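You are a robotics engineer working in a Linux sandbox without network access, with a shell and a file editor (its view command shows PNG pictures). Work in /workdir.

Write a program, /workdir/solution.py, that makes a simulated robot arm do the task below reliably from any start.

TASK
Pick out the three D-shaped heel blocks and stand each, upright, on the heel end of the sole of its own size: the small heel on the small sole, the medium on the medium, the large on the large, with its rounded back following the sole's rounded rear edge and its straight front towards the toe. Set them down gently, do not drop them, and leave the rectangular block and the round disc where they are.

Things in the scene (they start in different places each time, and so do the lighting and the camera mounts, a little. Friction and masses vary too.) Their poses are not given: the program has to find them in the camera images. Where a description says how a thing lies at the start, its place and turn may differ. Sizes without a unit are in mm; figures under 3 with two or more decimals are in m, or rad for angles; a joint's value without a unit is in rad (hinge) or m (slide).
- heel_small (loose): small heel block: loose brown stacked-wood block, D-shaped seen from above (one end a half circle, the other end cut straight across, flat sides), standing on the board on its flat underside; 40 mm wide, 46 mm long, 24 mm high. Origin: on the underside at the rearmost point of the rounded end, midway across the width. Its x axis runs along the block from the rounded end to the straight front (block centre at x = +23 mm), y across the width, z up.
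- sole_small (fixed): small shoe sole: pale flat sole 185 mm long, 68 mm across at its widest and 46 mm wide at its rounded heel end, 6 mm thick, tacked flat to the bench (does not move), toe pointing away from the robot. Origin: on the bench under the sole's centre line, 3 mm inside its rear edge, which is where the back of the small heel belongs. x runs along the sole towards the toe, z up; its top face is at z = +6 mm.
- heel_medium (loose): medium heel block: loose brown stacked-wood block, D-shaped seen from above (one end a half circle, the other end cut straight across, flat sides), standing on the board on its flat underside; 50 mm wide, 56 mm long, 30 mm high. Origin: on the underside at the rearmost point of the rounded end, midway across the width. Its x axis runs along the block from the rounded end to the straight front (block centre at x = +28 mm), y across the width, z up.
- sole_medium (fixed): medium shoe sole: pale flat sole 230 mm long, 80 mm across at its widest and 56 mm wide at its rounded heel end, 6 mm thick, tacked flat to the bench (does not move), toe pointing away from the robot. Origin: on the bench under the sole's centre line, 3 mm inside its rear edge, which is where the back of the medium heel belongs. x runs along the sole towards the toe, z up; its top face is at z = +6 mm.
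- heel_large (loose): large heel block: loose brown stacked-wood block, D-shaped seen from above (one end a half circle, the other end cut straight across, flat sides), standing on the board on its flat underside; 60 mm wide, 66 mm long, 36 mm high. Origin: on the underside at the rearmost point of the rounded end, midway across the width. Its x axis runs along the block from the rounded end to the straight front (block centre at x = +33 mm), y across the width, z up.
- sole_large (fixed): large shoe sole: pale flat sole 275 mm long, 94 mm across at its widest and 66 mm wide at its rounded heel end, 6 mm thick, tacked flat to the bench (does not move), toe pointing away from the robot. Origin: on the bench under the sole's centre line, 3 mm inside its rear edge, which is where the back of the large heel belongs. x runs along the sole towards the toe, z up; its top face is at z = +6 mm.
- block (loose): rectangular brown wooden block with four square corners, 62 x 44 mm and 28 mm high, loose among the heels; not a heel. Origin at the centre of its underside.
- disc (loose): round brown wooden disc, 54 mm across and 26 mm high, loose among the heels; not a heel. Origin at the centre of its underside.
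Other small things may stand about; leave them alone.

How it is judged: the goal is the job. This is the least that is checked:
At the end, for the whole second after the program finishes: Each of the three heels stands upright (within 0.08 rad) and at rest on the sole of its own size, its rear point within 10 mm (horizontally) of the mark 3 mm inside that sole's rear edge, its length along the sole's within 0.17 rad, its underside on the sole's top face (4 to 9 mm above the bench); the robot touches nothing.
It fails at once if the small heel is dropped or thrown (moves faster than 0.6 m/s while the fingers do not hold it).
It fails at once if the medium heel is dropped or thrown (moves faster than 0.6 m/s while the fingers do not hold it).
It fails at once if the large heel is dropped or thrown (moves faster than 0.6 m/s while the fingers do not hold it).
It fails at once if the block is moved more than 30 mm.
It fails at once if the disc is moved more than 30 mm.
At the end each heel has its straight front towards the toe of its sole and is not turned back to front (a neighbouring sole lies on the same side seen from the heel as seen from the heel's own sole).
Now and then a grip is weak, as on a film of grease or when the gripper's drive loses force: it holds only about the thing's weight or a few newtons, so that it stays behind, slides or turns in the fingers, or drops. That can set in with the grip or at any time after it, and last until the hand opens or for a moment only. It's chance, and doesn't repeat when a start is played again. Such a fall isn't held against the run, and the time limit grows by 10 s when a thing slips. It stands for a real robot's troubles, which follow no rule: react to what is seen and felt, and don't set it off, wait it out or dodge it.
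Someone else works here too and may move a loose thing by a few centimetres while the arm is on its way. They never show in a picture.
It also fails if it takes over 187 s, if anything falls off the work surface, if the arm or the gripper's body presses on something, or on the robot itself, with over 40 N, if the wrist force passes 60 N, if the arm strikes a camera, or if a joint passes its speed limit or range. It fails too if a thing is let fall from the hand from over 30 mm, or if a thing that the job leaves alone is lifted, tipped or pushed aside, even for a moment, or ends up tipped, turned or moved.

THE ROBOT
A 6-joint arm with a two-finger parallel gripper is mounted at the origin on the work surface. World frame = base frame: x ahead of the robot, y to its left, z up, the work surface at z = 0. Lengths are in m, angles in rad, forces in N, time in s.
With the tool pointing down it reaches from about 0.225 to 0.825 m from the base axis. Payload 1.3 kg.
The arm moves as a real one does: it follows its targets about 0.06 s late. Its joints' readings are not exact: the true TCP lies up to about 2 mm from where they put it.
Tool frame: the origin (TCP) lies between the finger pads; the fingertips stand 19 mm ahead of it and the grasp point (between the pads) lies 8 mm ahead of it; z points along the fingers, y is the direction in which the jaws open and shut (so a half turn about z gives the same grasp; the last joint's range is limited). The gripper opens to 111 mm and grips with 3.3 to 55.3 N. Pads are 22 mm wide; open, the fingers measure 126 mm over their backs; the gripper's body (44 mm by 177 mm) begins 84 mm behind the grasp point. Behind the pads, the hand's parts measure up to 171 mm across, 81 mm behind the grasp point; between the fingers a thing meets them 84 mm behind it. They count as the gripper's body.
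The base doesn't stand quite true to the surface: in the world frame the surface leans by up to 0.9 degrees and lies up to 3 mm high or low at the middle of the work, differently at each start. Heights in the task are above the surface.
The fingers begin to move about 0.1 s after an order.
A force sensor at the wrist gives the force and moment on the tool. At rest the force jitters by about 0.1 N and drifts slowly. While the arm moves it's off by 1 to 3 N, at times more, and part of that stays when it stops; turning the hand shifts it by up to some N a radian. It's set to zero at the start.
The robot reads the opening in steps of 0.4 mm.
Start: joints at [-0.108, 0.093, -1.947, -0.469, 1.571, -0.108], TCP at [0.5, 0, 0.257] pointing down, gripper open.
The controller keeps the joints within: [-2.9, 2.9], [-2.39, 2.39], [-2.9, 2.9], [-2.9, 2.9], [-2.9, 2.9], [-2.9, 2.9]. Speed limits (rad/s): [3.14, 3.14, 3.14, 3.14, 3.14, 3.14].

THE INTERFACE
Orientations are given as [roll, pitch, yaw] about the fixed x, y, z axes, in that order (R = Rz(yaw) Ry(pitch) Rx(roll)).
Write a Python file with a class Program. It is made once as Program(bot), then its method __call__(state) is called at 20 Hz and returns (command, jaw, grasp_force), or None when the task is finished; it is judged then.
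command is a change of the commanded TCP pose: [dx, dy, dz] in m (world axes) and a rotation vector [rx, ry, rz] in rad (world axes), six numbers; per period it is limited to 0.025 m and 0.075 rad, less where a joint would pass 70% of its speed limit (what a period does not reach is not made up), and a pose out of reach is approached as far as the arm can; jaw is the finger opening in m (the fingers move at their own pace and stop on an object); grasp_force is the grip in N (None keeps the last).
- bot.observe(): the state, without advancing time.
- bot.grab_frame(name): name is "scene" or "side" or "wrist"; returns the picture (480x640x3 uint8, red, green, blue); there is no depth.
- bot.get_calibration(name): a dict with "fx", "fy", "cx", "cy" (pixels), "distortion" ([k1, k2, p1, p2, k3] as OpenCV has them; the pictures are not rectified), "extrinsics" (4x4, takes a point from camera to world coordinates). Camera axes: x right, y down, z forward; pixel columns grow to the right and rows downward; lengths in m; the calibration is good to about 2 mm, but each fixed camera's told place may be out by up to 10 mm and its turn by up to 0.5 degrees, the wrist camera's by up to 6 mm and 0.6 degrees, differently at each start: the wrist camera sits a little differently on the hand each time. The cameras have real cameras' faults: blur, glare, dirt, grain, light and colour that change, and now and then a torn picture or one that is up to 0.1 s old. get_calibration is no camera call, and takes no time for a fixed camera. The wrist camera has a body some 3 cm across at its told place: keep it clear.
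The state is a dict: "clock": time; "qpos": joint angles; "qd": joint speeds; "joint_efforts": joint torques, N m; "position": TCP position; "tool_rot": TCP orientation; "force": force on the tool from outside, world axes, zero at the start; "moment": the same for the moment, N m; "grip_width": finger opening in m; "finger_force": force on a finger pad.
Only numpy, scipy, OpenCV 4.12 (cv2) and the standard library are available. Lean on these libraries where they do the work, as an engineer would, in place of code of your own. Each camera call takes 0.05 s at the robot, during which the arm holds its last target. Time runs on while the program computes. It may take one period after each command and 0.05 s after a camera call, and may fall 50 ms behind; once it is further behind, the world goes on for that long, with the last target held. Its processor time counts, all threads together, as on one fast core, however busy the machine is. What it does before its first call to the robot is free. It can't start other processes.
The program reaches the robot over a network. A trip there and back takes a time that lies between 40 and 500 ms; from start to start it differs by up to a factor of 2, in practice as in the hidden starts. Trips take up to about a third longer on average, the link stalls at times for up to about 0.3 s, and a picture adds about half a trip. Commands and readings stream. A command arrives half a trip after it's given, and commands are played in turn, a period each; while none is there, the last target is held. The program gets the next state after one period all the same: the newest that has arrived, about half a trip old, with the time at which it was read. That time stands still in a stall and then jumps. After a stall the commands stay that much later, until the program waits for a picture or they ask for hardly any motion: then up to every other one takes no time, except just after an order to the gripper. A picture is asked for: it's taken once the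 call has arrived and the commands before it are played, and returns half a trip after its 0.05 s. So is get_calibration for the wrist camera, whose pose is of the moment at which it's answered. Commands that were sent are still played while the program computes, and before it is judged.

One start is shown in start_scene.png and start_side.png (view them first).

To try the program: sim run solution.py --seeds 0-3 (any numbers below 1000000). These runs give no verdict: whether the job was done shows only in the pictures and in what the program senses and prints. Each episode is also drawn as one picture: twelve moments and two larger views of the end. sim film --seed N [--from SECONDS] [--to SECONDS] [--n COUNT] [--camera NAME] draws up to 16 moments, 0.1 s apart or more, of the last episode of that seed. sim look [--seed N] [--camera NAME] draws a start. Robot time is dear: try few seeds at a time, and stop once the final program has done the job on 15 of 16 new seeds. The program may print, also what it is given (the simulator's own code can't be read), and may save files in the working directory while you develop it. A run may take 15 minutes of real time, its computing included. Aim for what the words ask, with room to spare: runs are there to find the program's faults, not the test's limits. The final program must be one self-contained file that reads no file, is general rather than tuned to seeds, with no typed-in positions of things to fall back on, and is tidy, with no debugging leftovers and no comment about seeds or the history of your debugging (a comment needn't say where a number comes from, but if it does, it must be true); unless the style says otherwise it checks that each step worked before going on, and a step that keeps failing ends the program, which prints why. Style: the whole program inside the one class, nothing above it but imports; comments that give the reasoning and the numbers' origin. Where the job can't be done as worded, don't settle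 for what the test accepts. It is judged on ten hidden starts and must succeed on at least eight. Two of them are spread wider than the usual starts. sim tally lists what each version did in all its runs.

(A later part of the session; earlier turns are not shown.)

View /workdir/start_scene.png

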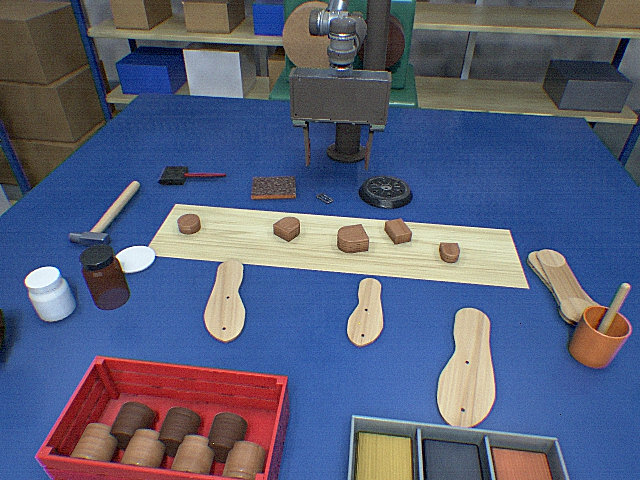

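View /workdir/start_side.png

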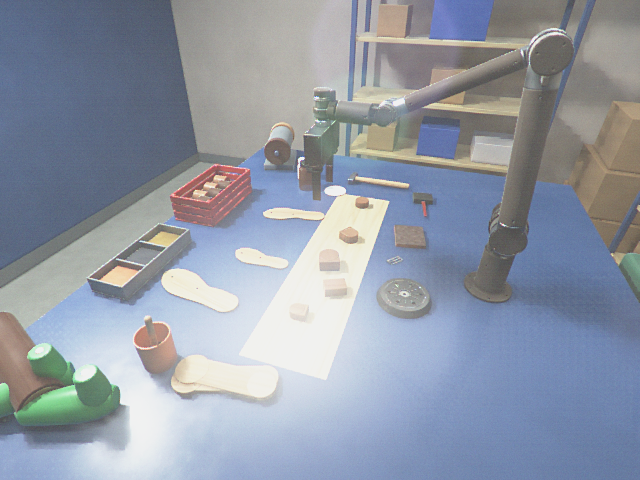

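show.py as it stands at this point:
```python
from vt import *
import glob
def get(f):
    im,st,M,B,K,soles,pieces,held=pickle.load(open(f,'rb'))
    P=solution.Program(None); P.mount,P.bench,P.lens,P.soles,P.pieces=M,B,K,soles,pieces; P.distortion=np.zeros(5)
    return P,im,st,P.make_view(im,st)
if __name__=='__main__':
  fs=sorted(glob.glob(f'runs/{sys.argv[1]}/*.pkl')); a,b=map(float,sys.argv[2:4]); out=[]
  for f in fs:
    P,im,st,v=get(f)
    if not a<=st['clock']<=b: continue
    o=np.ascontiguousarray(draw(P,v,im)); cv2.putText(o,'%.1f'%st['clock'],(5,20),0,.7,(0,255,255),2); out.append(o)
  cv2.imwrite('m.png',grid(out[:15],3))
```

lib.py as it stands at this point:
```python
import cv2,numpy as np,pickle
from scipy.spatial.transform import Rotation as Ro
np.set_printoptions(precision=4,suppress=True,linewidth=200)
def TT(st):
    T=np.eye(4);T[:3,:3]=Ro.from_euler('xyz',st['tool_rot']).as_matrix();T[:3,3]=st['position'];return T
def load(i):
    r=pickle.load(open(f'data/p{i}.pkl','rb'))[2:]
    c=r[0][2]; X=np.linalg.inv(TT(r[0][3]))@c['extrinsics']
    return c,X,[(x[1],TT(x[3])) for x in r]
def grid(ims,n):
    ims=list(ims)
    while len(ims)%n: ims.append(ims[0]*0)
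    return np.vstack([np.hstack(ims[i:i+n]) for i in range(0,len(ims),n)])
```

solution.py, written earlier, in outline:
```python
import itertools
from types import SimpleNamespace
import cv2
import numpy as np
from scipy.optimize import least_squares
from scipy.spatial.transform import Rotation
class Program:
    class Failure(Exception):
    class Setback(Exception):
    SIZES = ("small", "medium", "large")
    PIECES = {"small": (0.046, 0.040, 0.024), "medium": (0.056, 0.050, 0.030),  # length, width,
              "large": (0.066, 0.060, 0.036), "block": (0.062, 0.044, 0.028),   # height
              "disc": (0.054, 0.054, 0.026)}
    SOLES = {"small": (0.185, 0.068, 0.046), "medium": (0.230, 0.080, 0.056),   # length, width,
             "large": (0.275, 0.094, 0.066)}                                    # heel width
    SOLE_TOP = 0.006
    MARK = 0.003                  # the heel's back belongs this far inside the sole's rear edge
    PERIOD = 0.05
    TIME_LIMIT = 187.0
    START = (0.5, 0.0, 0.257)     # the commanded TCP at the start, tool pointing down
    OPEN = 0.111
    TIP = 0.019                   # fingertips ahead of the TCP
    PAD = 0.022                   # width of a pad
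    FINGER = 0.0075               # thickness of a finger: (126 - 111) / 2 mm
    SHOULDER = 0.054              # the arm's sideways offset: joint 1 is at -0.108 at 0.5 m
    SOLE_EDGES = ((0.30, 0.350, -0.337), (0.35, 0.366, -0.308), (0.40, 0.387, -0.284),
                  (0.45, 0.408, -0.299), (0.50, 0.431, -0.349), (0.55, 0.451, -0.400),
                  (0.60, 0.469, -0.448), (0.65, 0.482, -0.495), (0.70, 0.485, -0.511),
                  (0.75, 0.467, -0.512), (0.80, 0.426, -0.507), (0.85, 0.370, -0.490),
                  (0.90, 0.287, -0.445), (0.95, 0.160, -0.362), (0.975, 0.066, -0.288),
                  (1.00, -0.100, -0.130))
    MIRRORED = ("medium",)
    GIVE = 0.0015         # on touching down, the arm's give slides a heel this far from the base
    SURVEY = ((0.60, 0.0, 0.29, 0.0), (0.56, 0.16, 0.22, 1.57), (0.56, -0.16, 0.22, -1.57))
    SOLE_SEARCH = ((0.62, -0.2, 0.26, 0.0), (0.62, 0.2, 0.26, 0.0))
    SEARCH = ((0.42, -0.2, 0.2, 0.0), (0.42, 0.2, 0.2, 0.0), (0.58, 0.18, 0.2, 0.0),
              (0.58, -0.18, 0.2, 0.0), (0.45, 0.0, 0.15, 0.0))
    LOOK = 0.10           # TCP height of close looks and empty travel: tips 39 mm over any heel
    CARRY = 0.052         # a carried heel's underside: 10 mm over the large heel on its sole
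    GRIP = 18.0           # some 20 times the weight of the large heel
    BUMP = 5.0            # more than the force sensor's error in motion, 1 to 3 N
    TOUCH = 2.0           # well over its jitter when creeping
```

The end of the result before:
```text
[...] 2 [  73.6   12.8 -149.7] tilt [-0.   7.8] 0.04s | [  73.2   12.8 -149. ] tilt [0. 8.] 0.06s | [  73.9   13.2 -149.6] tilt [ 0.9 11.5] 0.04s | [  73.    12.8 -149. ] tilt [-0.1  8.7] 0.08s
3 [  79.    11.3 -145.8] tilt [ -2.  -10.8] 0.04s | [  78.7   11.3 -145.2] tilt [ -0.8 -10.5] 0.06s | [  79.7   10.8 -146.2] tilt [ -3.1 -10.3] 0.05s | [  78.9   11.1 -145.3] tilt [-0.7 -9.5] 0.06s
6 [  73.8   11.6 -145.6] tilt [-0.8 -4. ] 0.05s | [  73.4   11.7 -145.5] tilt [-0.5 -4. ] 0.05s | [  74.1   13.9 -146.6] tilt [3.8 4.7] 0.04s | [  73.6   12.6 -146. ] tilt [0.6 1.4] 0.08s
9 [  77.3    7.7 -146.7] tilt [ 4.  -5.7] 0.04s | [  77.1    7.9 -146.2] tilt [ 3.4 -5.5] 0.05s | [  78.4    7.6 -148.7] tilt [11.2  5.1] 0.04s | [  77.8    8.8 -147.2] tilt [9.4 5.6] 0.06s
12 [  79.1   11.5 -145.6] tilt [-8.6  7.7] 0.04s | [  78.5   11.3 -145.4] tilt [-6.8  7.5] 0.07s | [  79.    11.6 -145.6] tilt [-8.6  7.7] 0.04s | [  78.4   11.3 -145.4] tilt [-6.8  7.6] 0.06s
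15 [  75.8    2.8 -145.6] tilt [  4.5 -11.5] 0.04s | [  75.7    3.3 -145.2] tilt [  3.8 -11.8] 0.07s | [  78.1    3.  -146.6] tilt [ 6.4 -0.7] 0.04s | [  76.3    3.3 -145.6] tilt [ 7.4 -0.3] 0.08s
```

```bash
cd /workdir; cat > t8.py <<'E'
from show import *
r=[]
for f in glob.glob('runs/*/*.pkl'):
    im=pickle.load(open(f,'rb'))[0].astype(np.float32); g=im.mean(2)
    gx=cv2.GaussianBlur(np.diff(g,axis=1),(5,1),0); d=abs(np.diff(gx[:320],axis=0)).mean(1)
    q=d[2:-2]/np.maximum(d[:-4],d[4:]); r.append((q.max(),q.argmax()+2,f))
r.sort(reverse=True); print(len(r),[(round(float(a),1),int(b),c) for a,b,c in r[:14]])
cv2.imwrite('m.png',grid([pickle.load(open(f,'rb'))[0][:340,:,::-1] for _,_,f in r[:6]],3))
E
python3 t8.py
```

View /workdir/m.png

```text
476 [(2.0, 247, 'runs/13/0078.6.pkl'), (1.9, 245, 'runs/4/0026.3.pkl'), (1.8, 132, 'runs/2/0006.5.pkl'), (1.7, 23, 'runs/19/0006.8.pkl'), (1.6, 22, 'runs/13/0012.7.pkl'), (1.6, 157, 'runs/14/0056.2.pkl'), (1.6, 144, 'runs/16/0063.7.pkl'), (1.6, 154, 'runs/14/0087.3.pkl'), (1.6, 63, 'runs/2/0058.4.pkl'), (1.6, 245, 'runs/18/0030.8.pkl'), (1.6, 197, 'runs/19/0019.0.pkl'), (1.6, 159, 'runs/14/0080.3.pkl'), (1.6, 140, 'runs/16/0093.3.pkl'), (1.6, 22, 'runs/20/0006.8.pkl')]
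```

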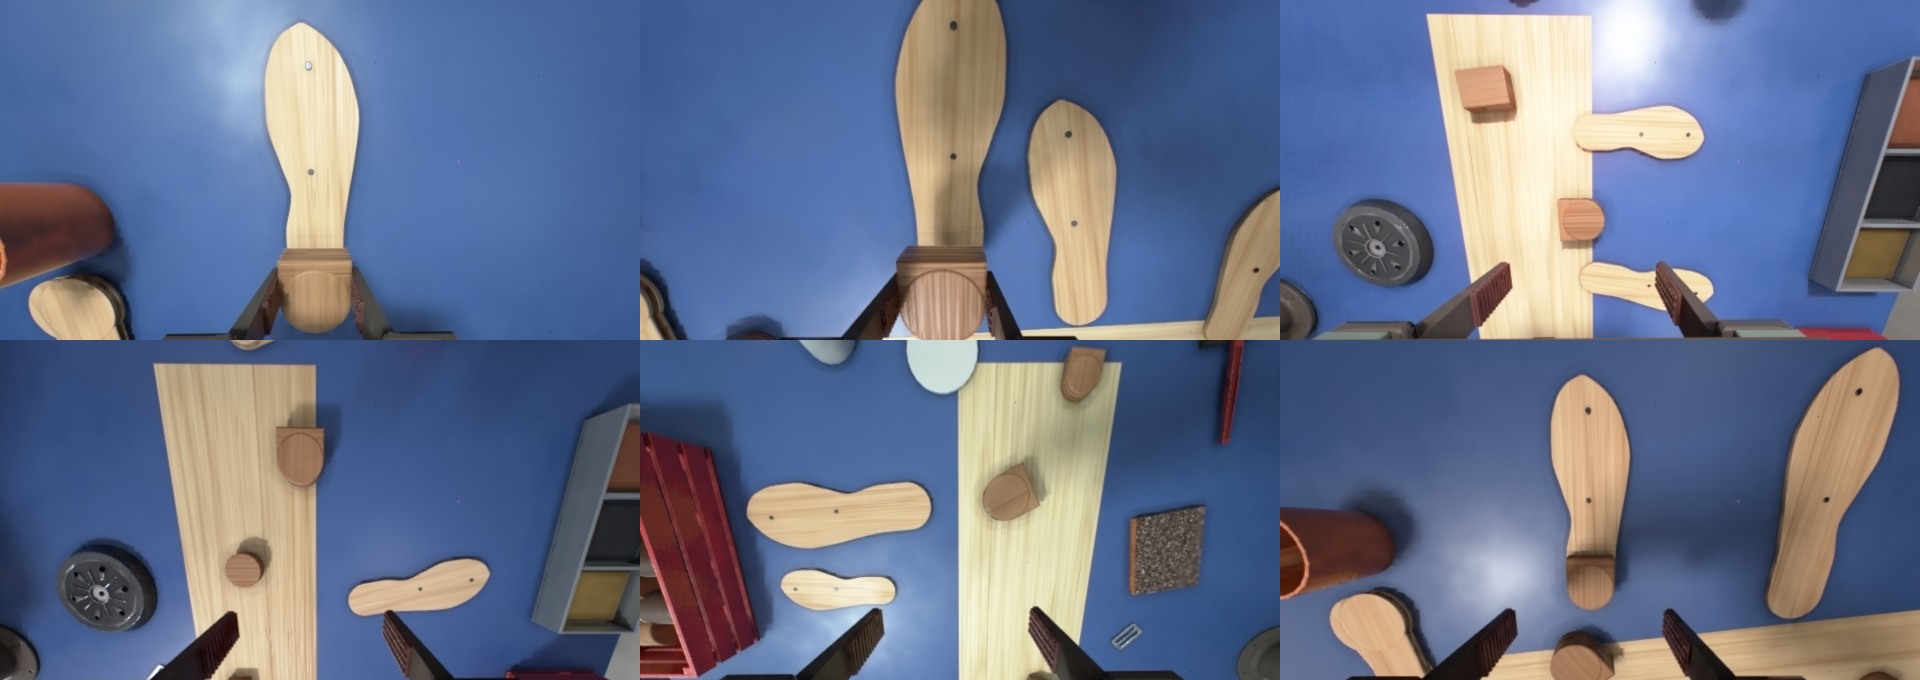

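```bash
cd /workdir; sim run solution.py --seeds 200-207 | tee fin1.txt
```

```text
seed 200: ran (93.2 s, 3.92 s of it while the program computed)
  peaks (forces smoothed over 0.04 s; joint_speed as a share of its limit): {'wrist_N': 9.89, 'joint_speed': 0.39}
  printed:
    medium heel: 0.8 mm and 0.006 rad from its mark
    small heel: 0.4 mm and 0.005 rad from its mark
    large heel: 1.9 mm and 0.010 rad from its mark
    small heel: 0.9 mm and 0.020 rad from its mark
    medium heel: 0.4 mm and 0.001 rad from its mark
    All three heels are seated after 91 s.
seed 201: ran (93.32 s, 4.08 s of it while the program computed)
  peaks (forces smoothed over 0.04 s; joint_speed as a share of its limit): {'wrist_N': 8.36, 'joint_speed': 0.42}
  printed:
    small heel: 0.9 mm and 0.013 rad from its mark
    medium heel: 1.3 mm and 0.019 rad from its mark
    large heel: 2.3 mm and 0.002 rad from its mark
    small heel: 1.9 mm and 0.010 rad from its mark
    medium heel: 1.4 mm and 0.028 rad from its mark
    All three heels are seated after 92 s.
seed 202: ran (93.77 s, 4.42 s of it while the program computed)
  peaks (forces smoothed over 0.04 s; joint_speed as a share of its limit): {'wrist_N': 8.53, 'joint_speed': 0.33}
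  printed:
    large heel at 17 s: it has moved since the last look
    large heel: 0.4 mm and 0.005 rad from its mark
    small heel: 0.2 mm and 0.006 rad from its mark
    medium heel: 0.9 mm and 0.007 rad from its mark
    small heel: 0.5 mm and 0.004 rad from its mark
    large heel: 0.7 mm and 0.007 rad from its mark
    All three heels are seated after 92 s.
seed 203: ran (97.59 s, 3.82 s of it while the program computed)
  peaks (forces smoothed over 0.04 s; joint_speed as a share of its limit): {'wrist_N': 11.98, 'joint_speed': 0.3}; upsets: ['heel_small was moved 23 mm at 40.4 s']
  printed:
    medium heel: 0.9 mm and 0.002 rad from its mark
    small heel: 1.1 mm and 0.033 rad from its mark
    large heel: 1.2 mm and 0.021 rad from its mark
    small heel: 0.8 mm and 0.046 rad from its mark
    medium heel: 1.4 mm and 0.003 rad from its mark
    All three heels are seated after 96 s.
seed 204: ran (86.78 s, 3.9 s of it while the program computed)
  peaks (forces smoothed over 0.04 s; joint_speed as a share of its limit): {'wrist_N': 6.79, 'joint_speed': 0.37}
  printed:
    medium heel: 0.1 mm and 0.001 rad from its mark
    small heel: 0.3 mm and 0.012 rad from its mark
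    large heel: 1.0 mm and 0.014 rad from its mark
    small heel: 0.6 mm and 0.004 rad from its mark
    medium heel: 0.5 mm and 0.006 rad from its mark
    All three heels are seated after 85 s.
seed 205: ran (100.11 s, 4.2 s of it while the program computed)
  peaks (forces smoothed over 0.04 s; joint_speed as a share of its limit): {'wrist_N': 10.39, 'joint_speed': 0.42}; upsets: ['heel_small was moved 21 mm at 15.4 s']
  printed:
    small heel: 2.6 mm and 0.008 rad from its mark
    large heel: 1.5 mm and 0.008 rad from its mark
    medium heel: 3.1 mm and 0.002 rad from its mark
    large heel: 1.4 mm and 0.008 rad from its mark
    small heel: 2.2 mm and 0.000 rad from its mark
    All three heels are seated after 98 s.
seed 206: ran (93.87 s, 3.59 s of it while the program computed)
  peaks (forces smoothed over 0.04 s; joint_speed as a share of its limit): {'wrist_N': 10.38, 'joint_speed': 0.36}; upsets: ['heel_small was moved 22 mm at 41.1 s']
  printed:
    large heel: 1.1 mm and 0.006 rad from its mark
    small heel: 2.8 mm and 0.010 rad from its mark
    medium heel: 1.2 mm and 0.006 rad from its mark
    small heel: 2.3 mm and 0.041 rad from its mark
    large heel: 0.8 mm and 0.001 rad from its mark
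    All three heels are seated after 92 s.
seed 207: ran (98.18 s, 3.77 s of it while the program computed)
  peaks (forces smoothed over 0.04 s; joint_speed as a share of its limit): {'wrist_N': 8.74, 'joint_speed': 0.47}; upsets: ['heel_small was moved 16 mm at 2.6 s']
  printed:
    small heel: 1.0 mm and 0.006 rad from its mark
    large heel: 2.9 mm and 0.008 rad from its mark
    medium heel: 2.6 mm and 0.006 rad from its mark
    large heel: 2.8 mm and 0.004 rad from its mark
    small heel: 0.8 mm and 0.008 rad from its mark
    All three heels are seated after 96 s.
seed 200 drawn, picture: /workdir/pics/film_35_200.png
seed 201 drawn, picture: /workdir/pics/film_35_201.png
seed 202 drawn, picture: /workdir/pics/film_35_202.png
seed 203 drawn, picture: /workdir/pics/film_35_203.png
seed 204 drawn, picture: /workdir/pics/film_35_204.png
seed 205 drawn, picture: /workdir/pics/film_35_205.png
seed 206 drawn, picture: /workdir/pics/film_35_206.png
seed 207 drawn, picture: /workdir/pics/film_35_207.png
8 run
```

```bash
cd /workdir; sim run solution.py --seeds 208-215 | tee fin2.txt | grep -v drawn; python3 -c "
from lib import *
import glob
for k,rg in enumerate((range(200,208),range(208,216))):
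  o=[]
  for s in rg:
    im=cv2.imread(sorted(glob.glob(f'pics/film_*_{s}.png'))[-1]); a=im[675:,:]
    c=np.hstack([cv2.resize(a[:340,:600],(480,272)),cv2.resize(a[110:400,660:1060],(480,348))[40:312]]).copy(); cv2.putText(c,str(s),(400,25),0,.8,(0,255,255),2); o.append(c)
  cv2.imwrite(f'end{k}.png',grid(o,2))"
```

View /workdir/end0.png

View /workdir/end1.png

```text
seed 208: ran (104.2 s, 3.76 s of it while the program computed)
  peaks (forces smoothed over 0.04 s; joint_speed as a share of its limit): {'wrist_N': 9.66, 'joint_speed': 0.44}
  printed:
    small heel: 1.8 mm and 0.020 rad from its mark
    medium heel: 0.7 mm and 0.014 rad from its mark
    large heel: 1.2 mm and 0.006 rad from its mark
    small heel: 2.1 mm and 0.010 rad from its mark
    medium heel: 1.5 mm and 0.038 rad from its mark
    All three heels are seated after 103 s.
seed 209: ran (94.11 s, 4.79 s of it while the program computed)
  peaks (forces smoothed over 0.04 s; joint_speed as a share of its limit): {'wrist_N': 9.54, 'joint_speed': 0.4}
  printed:
    small heel: 3.3 mm and 0.030 rad from its mark
    large heel: 0.8 mm and 0.007 rad from its mark
    medium heel: 3.0 mm and 0.029 rad from its mark
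    large heel: 0.9 mm and 0.012 rad from its mark
    small heel: 2.6 mm and 0.010 rad from its mark
    All three heels are seated after 92 s.
seed 210: ran (89.62 s, 4.41 s of it while the program computed)
  peaks (forces smoothed over 0.04 s; joint_speed as a share of its limit): {'wrist_N': 8.23, 'joint_speed': 0.35}; upsets: ['heel_small was moved 23 mm at 22.9 s']
  printed:
    medium heel: 0.6 mm and 0.003 rad from its mark
    small heel: 2.9 mm and 0.005 rad from its mark
    large heel: 1.4 mm and 0.006 rad from its mark
    small heel: 2.9 mm and 0.011 rad from its mark
    medium heel: 0.6 mm and 0.009 rad from its mark
    All three heels are seated after 88 s.
seed 211: ran (98.42 s, 3.77 s of it while the program computed)
  peaks (forces smoothed over 0.04 s; joint_speed as a share of its limit): {'wrist_N': 9.4, 'joint_speed': 0.5}; upsets: ['heel_small was moved 22 mm at 14.3 s']
  printed:
    small heel: 0.8 mm and 0.015 rad from its mark
    large heel: 1.6 mm and 0.017 rad from its mark
    medium heel: 0.7 mm and 0.016 rad from its mark
    large heel: 1.7 mm and 0.015 rad from its mark
    small heel: 0.8 mm and 0.021 rad from its mark
    All three heels are seated after 97 s.
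seed 212: ran (96.45 s, 4.07 s of it while the program computed)
  peaks (forces smoothed over 0.04 s; joint_speed as a share of its limit): {'wrist_N': 7.51, 'joint_speed': 0.42}
  printed:
    large heel: 1.2 mm and 0.011 rad from its mark
    medium heel: 1.1 mm and 0.010 rad from its mark
    small heel: 2.4 mm and 0.021 rad from its mark
    large heel: 1.8 mm and 0.007 rad from its mark
    medium heel: 2.6 mm and 0.046 rad from its mark
    All three heels are seated after 95 s.
seed 213: ran (96.94 s, 4.22 s of it while the program computed)
  peaks (forces smoothed over 0.04 s; joint_speed as a share of its limit): {'wrist_N': 10.56, 'joint_speed': 0.42}
  printed:
    large heel: 1.7 mm and 0.010 rad from its mark
    medium heel: 1.2 mm and 0.012 rad from its mark
    small heel: 0.9 mm and 0.008 rad from its mark
    large heel: 1.6 mm and 0.013 rad from its mark
    medium heel: 1.3 mm and 0.019 rad from its mark
    All three heels are seated after 95 s.
seed 214: ran (100.76 s, 5.41 s of it while the program computed)
  peaks (forces smoothed over 0.04 s; joint_speed as a share of its limit): {'wrist_N': 8.66, 'joint_speed': 0.41}; upsets: ['heel_small was moved 24 mm at 8.8 s']
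  printed:
    small heel: 2.5 mm and 0.067 rad from its mark
    medium heel: 3.2 mm and 0.004 rad from its mark
    large heel: 2.4 mm and 0.003 rad from its mark
    medium heel: 3.1 mm and 0.004 rad from its mark
    small heel: 2.3 mm and 0.071 rad from its mark
    All three heels are seated after 99 s.
seed 215: ran (93.09 s, 3.82 s of it while the program computed)
  peaks (forces smoothed over 0.04 s; joint_speed as a share of its limit): {'wrist_N': 9.13, 'joint_speed': 0.33}; upsets: ['heel_small was moved 25 mm at 15.0 s']
  printed:
    small heel: 0.9 mm and 0.021 rad from its mark
    large heel: 2.3 mm and 0.001 rad from its mark
    medium heel: 1.1 mm and 0.017 rad from its mark
    large heel: 2.4 mm and 0.006 rad from its mark
    small heel: 0.7 mm and 0.011 rad from its mark
    All three heels are seated after 91 s.
8 run
```

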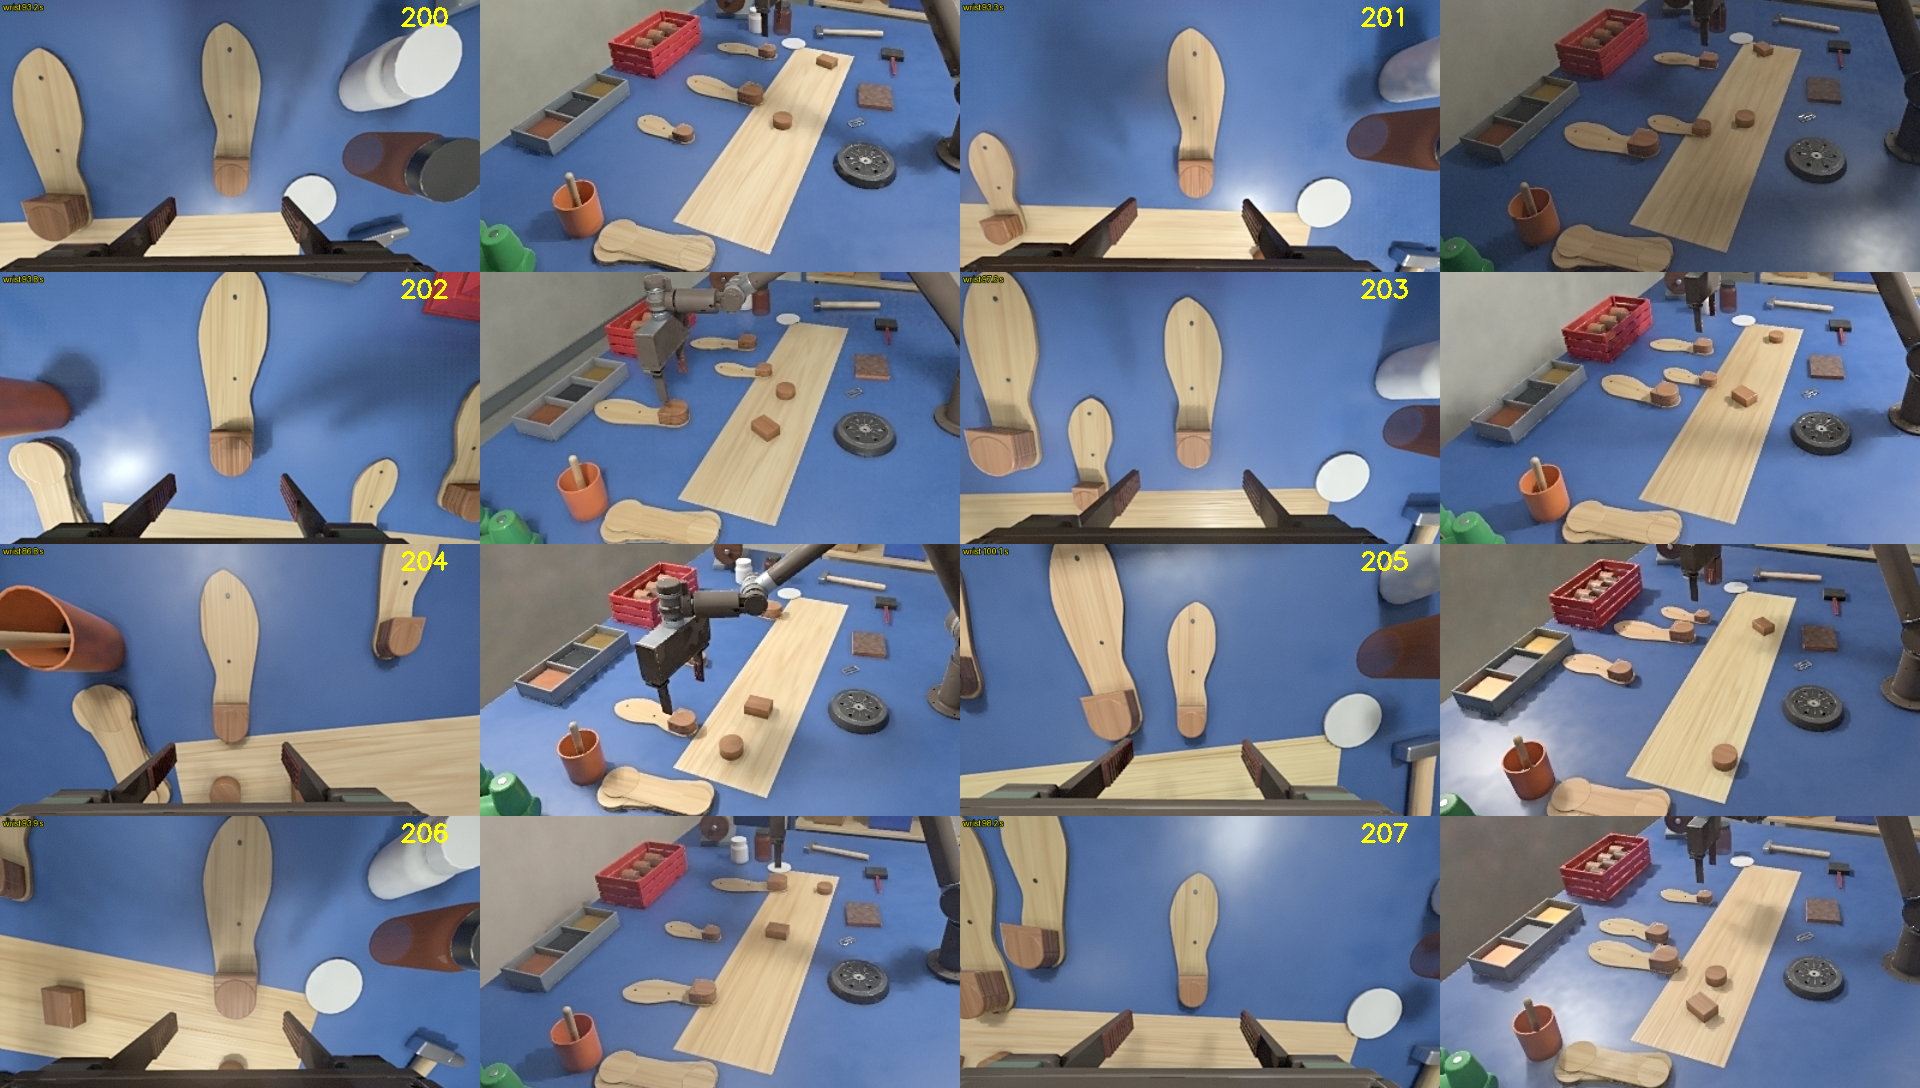

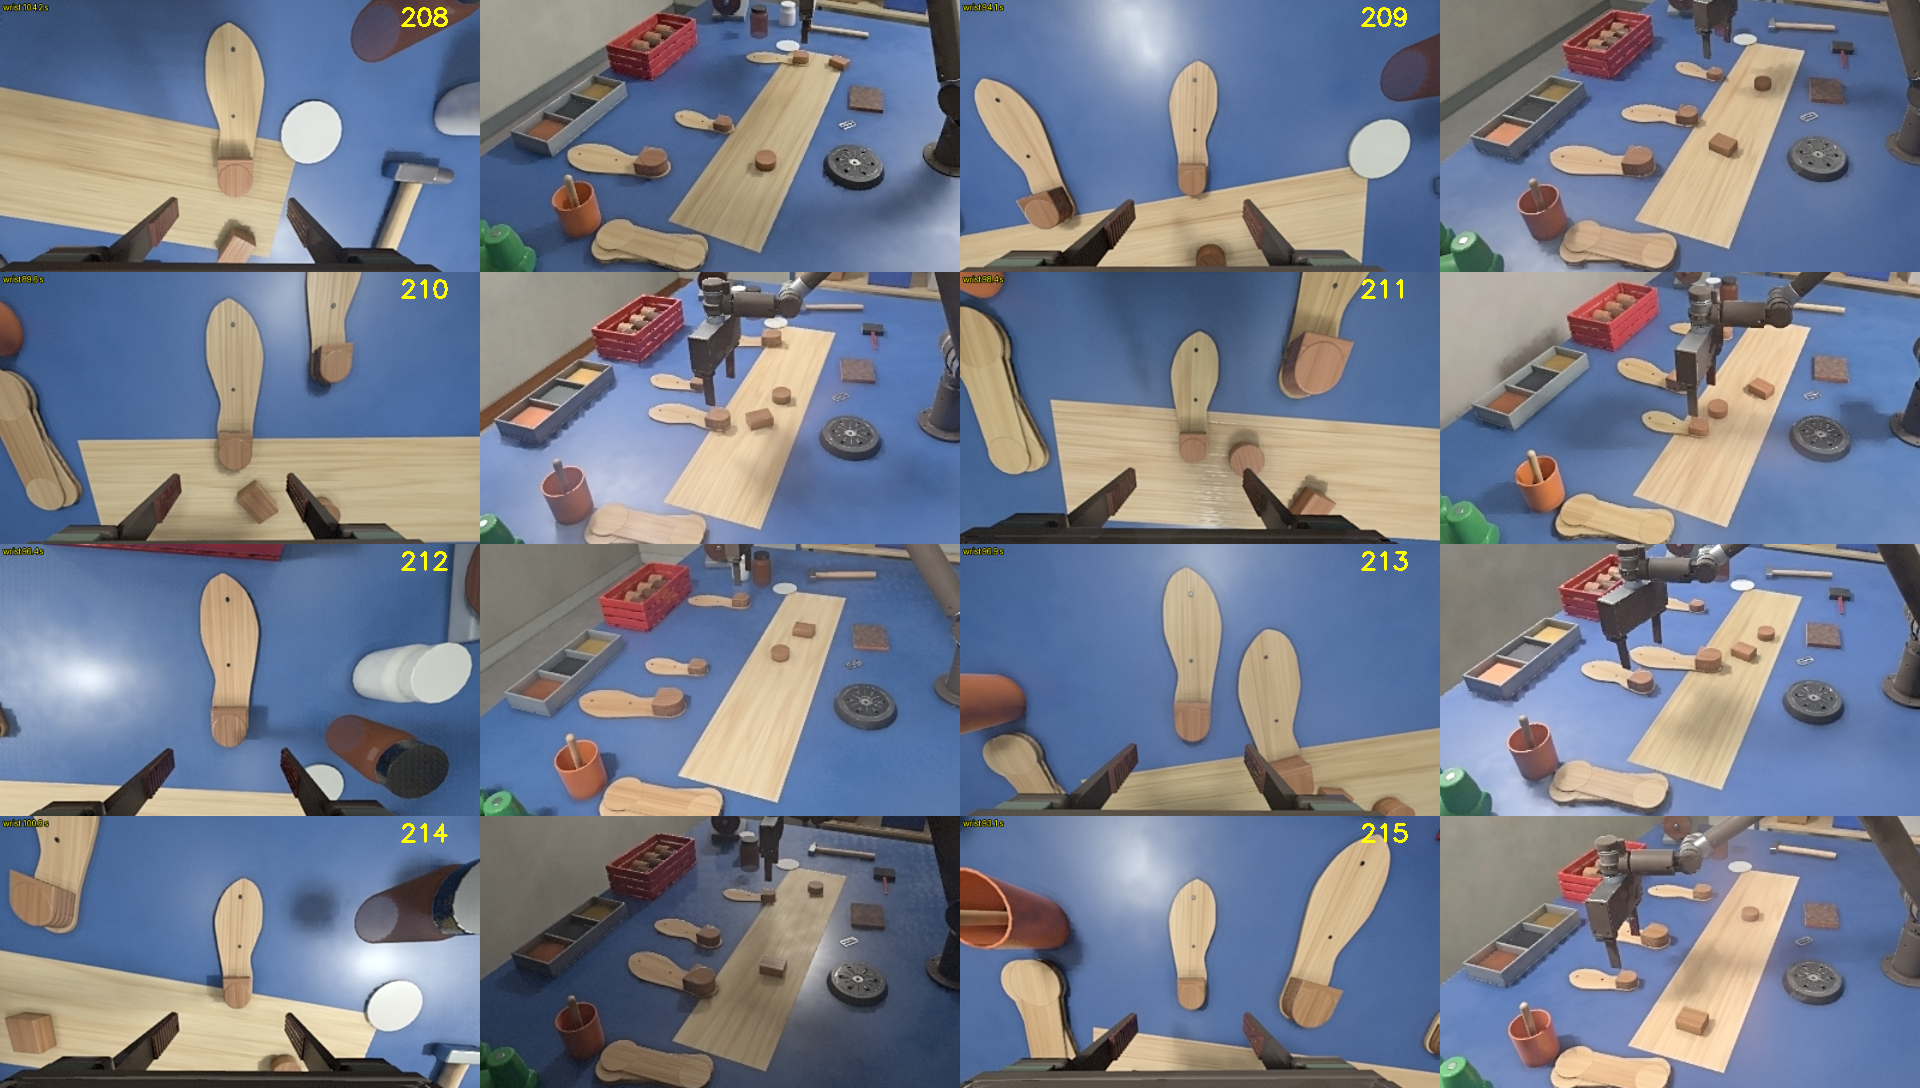

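```bash
cd /workdir; grep -n -A14 "def close_on" solution.py; sim tally | cut -c1-220 | tail -60; python3 -c "
from lib import *
import glob
o=[]
for s in range(200,216):
    im=cv2.imread(sorted(glob.glob(f'pics/film_*_{s}.png'))[-1]); a=im[:225,:300]; b=im[450:675,900:1200]
    o.append(cv2.resize(np.vstack([a[80:145,50:270],b[80:145,50:270]]),None,fx=2.2,fy=2.2,interpolation=cv2.INTER_CUBIC))
cv2.imwrite('m.png',grid(o,4))"
```

View /workdir/m.png

```text
760:    def close_on(self, grip):
761-        """Closes the fingers; a grip that feels weak is given up and taken once more."""
762-        for _ in range(2):
763-            yield from self.set_jaw(0.0)
764-            width, force = self.state["grip_width"], self.state["finger_force"]
765-            # Every span of the block and the disc differs by 2 mm or more from every heel's.
766-            fits = abs(width - grip.width) < 0.0015
767-            if fits and force > self.GRIP / 2:
768-                self.held = width
769-                return
770-            print(f"Poor grip at {self.state['clock']:.0f} s: {width * 1000:.0f} mm, {force:.0f} N")
771-            yield from self.set_jaw(max(width, grip.width) + 2 * grip.play)
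772-            if not fits:
773-                break
774-        raise self.Setback("it could not be gripped firmly")
version 1, probe.py: 1 runs, on seeds 5; peak wrist force 2 N, highest fall 0 mm, largest shift of a thing to be left alone 0 mm
version 2, probe.py: 5 runs, on seeds 17-18,24,28-29; peak wrist force 3 N, highest fall 0 mm, largest shift of a thing to be left alone 0 mm
version 3, dev.py: 1 runs, on seeds 0; peak wrist force 8 N, highest fall 0 mm, largest shift of a thing to be left alone 0 mm
version 4, dev.py: 3 runs, on seeds 18,24,29; peak wrist force 12 N, highest fall 0 mm, largest shift of a thing to be left alone 0 mm
version 5, dev.py: 4 runs, on seeds 10,17,20,28; peak wrist force 10 N, highest fall 0 mm, largest shift of a thing to be left alone 0 mm
version 6, dev.py: 6 runs, on seeds 100-105; peak wrist force 10 N, highest fall 0 mm, largest shift of a thing to be left alone 0 mm
version 7, dev.py: 6 runs, on seeds 106-111; peak wrist force 11 N, highest fall 0 mm, largest shift of a thing to be left alone 0 mm
version 8, inject.py: 1 runs, on seeds 112; peak wrist force 13 N, highest fall 37 mm, largest shift of a thing to be left alone 0 mm
version 9, solution.py as it stands: 16 runs, on seeds 200-215; peak wrist force 12 N, highest fall 0 mm, largest shift of a thing to be left alone 0 mm
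```

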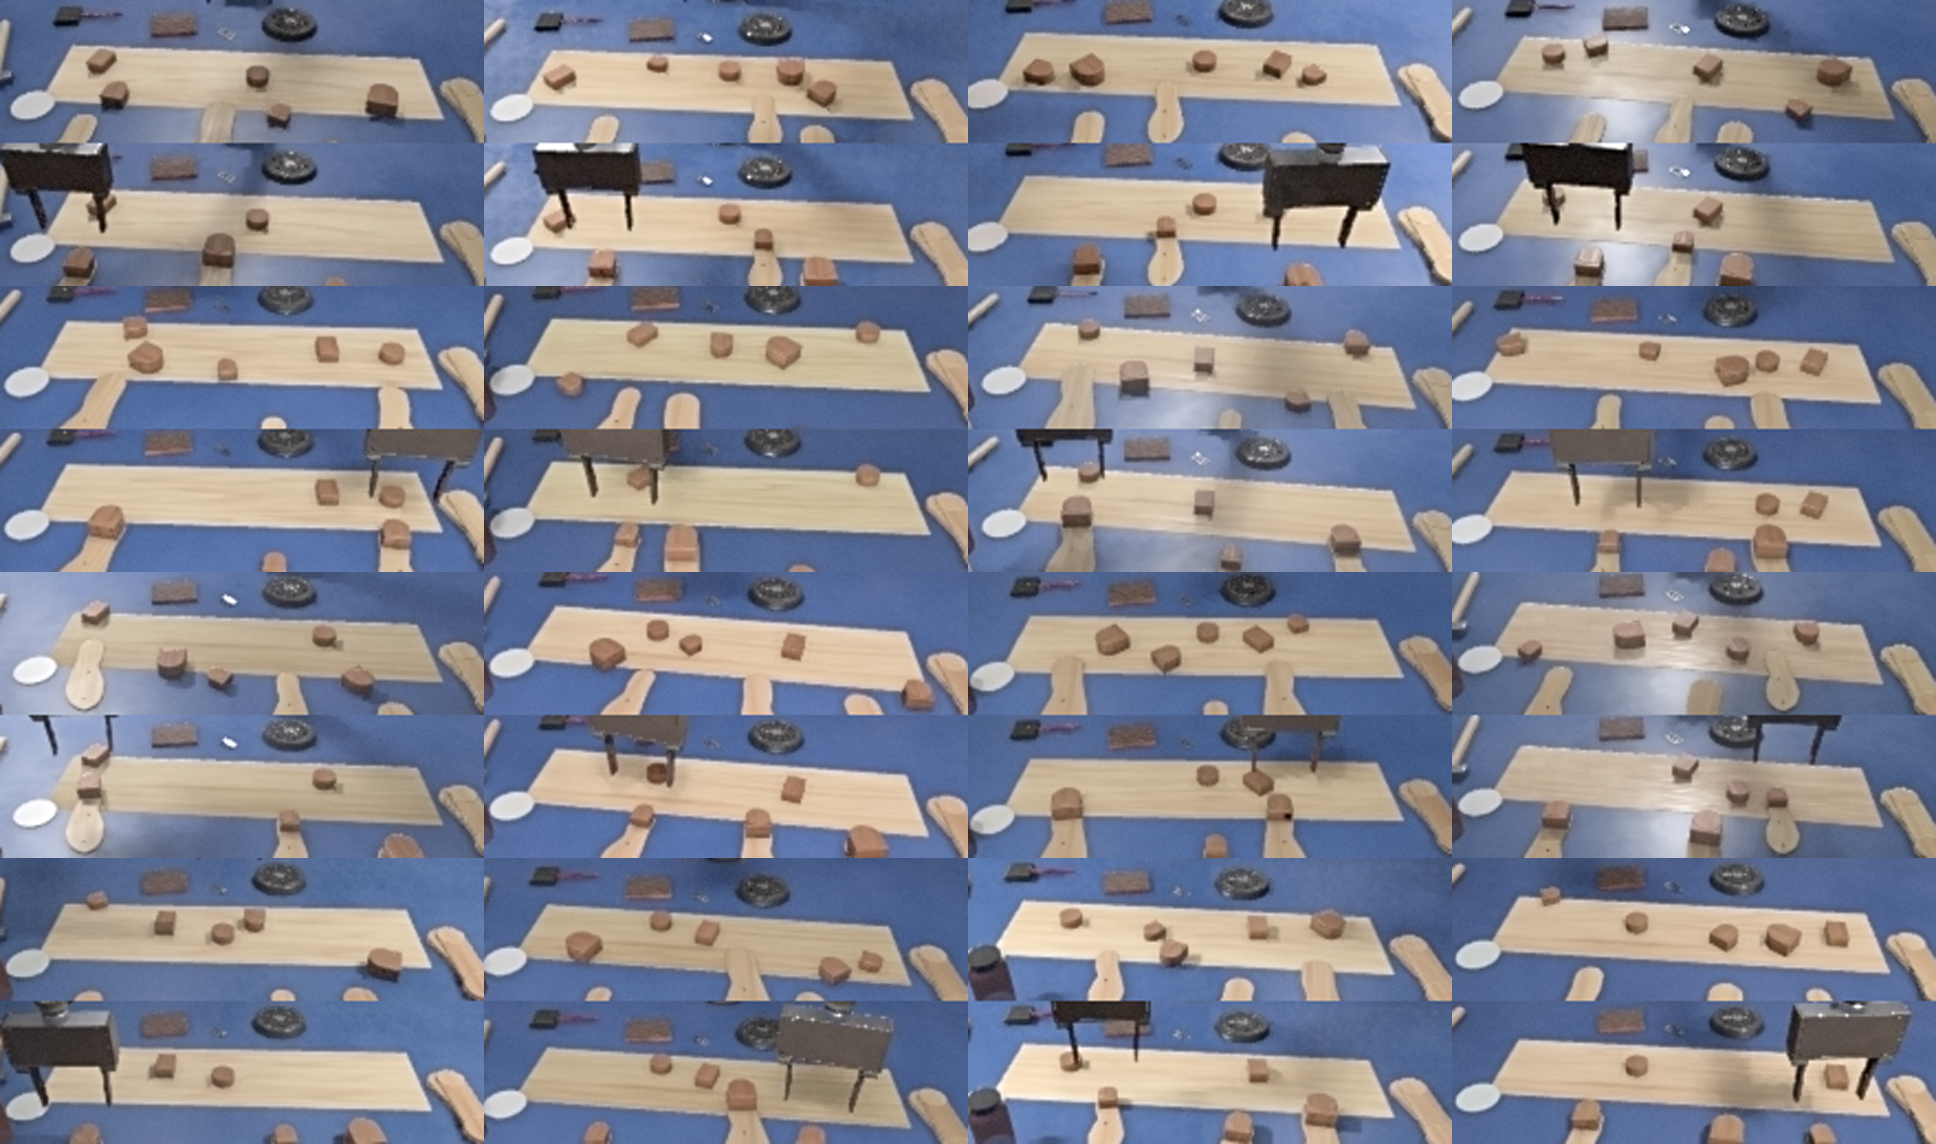

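```bash
cd /workdir; python3 - <<'E'
import solution, numpy as np
from types import SimpleNamespace as N
for forces in ([1,18],[1,2]):
    st=dict(clock=0.,grip_width=.06,finger_force=0.); f=list(forces); last=[None]
    P=solution.Program(N(get_calibration=lambda n:None,observe=lambda:dict(st))); P.state=dict(st)
    try:
        for c,jaw,_ in P.close_on(N(width=.04,play=.01)):
            if jaw!=last[0]: st.update(grip_width=max(jaw,.04),finger_force=f.pop(0) if jaw==0 else 0.); last[0]=jaw
            st['clock']+=.05; P.state=dict(st)
        print('held',P.held)
    except P.Setback as e: print('setback:',e,'| jaw',P.jaw)
E
grep -oE "def [a-z_]+" solution.py | sort | uniq -d; wc -l solution.py; mkdir -p dev; mv *.txt *.sh m*.png v?.png end?.png data runs looks dev/ ; for f in *.py; do [ $f != solution.py ] && mv $f dev/; done; rm -rf __pycache__; ls; sim tally | tail -1
```

```text
Poor grip at 0 s: 40 mm, 1 N
held 0.04
Poor grip at 0 s: 40 mm, 1 N
Poor grip at 2 s: 40 mm, 2 N
setback: it could not be gripped firmly | jaw 0.06
961 solution.py
dev
pics
solution.py
start_scene.png
start_side.png
version 9, solution.py as it stands: 16 runs, on seeds 200-215; peak wrist force 12 N, highest fall 0 mm, largest shift of a thing to be left alone 0 mm
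```

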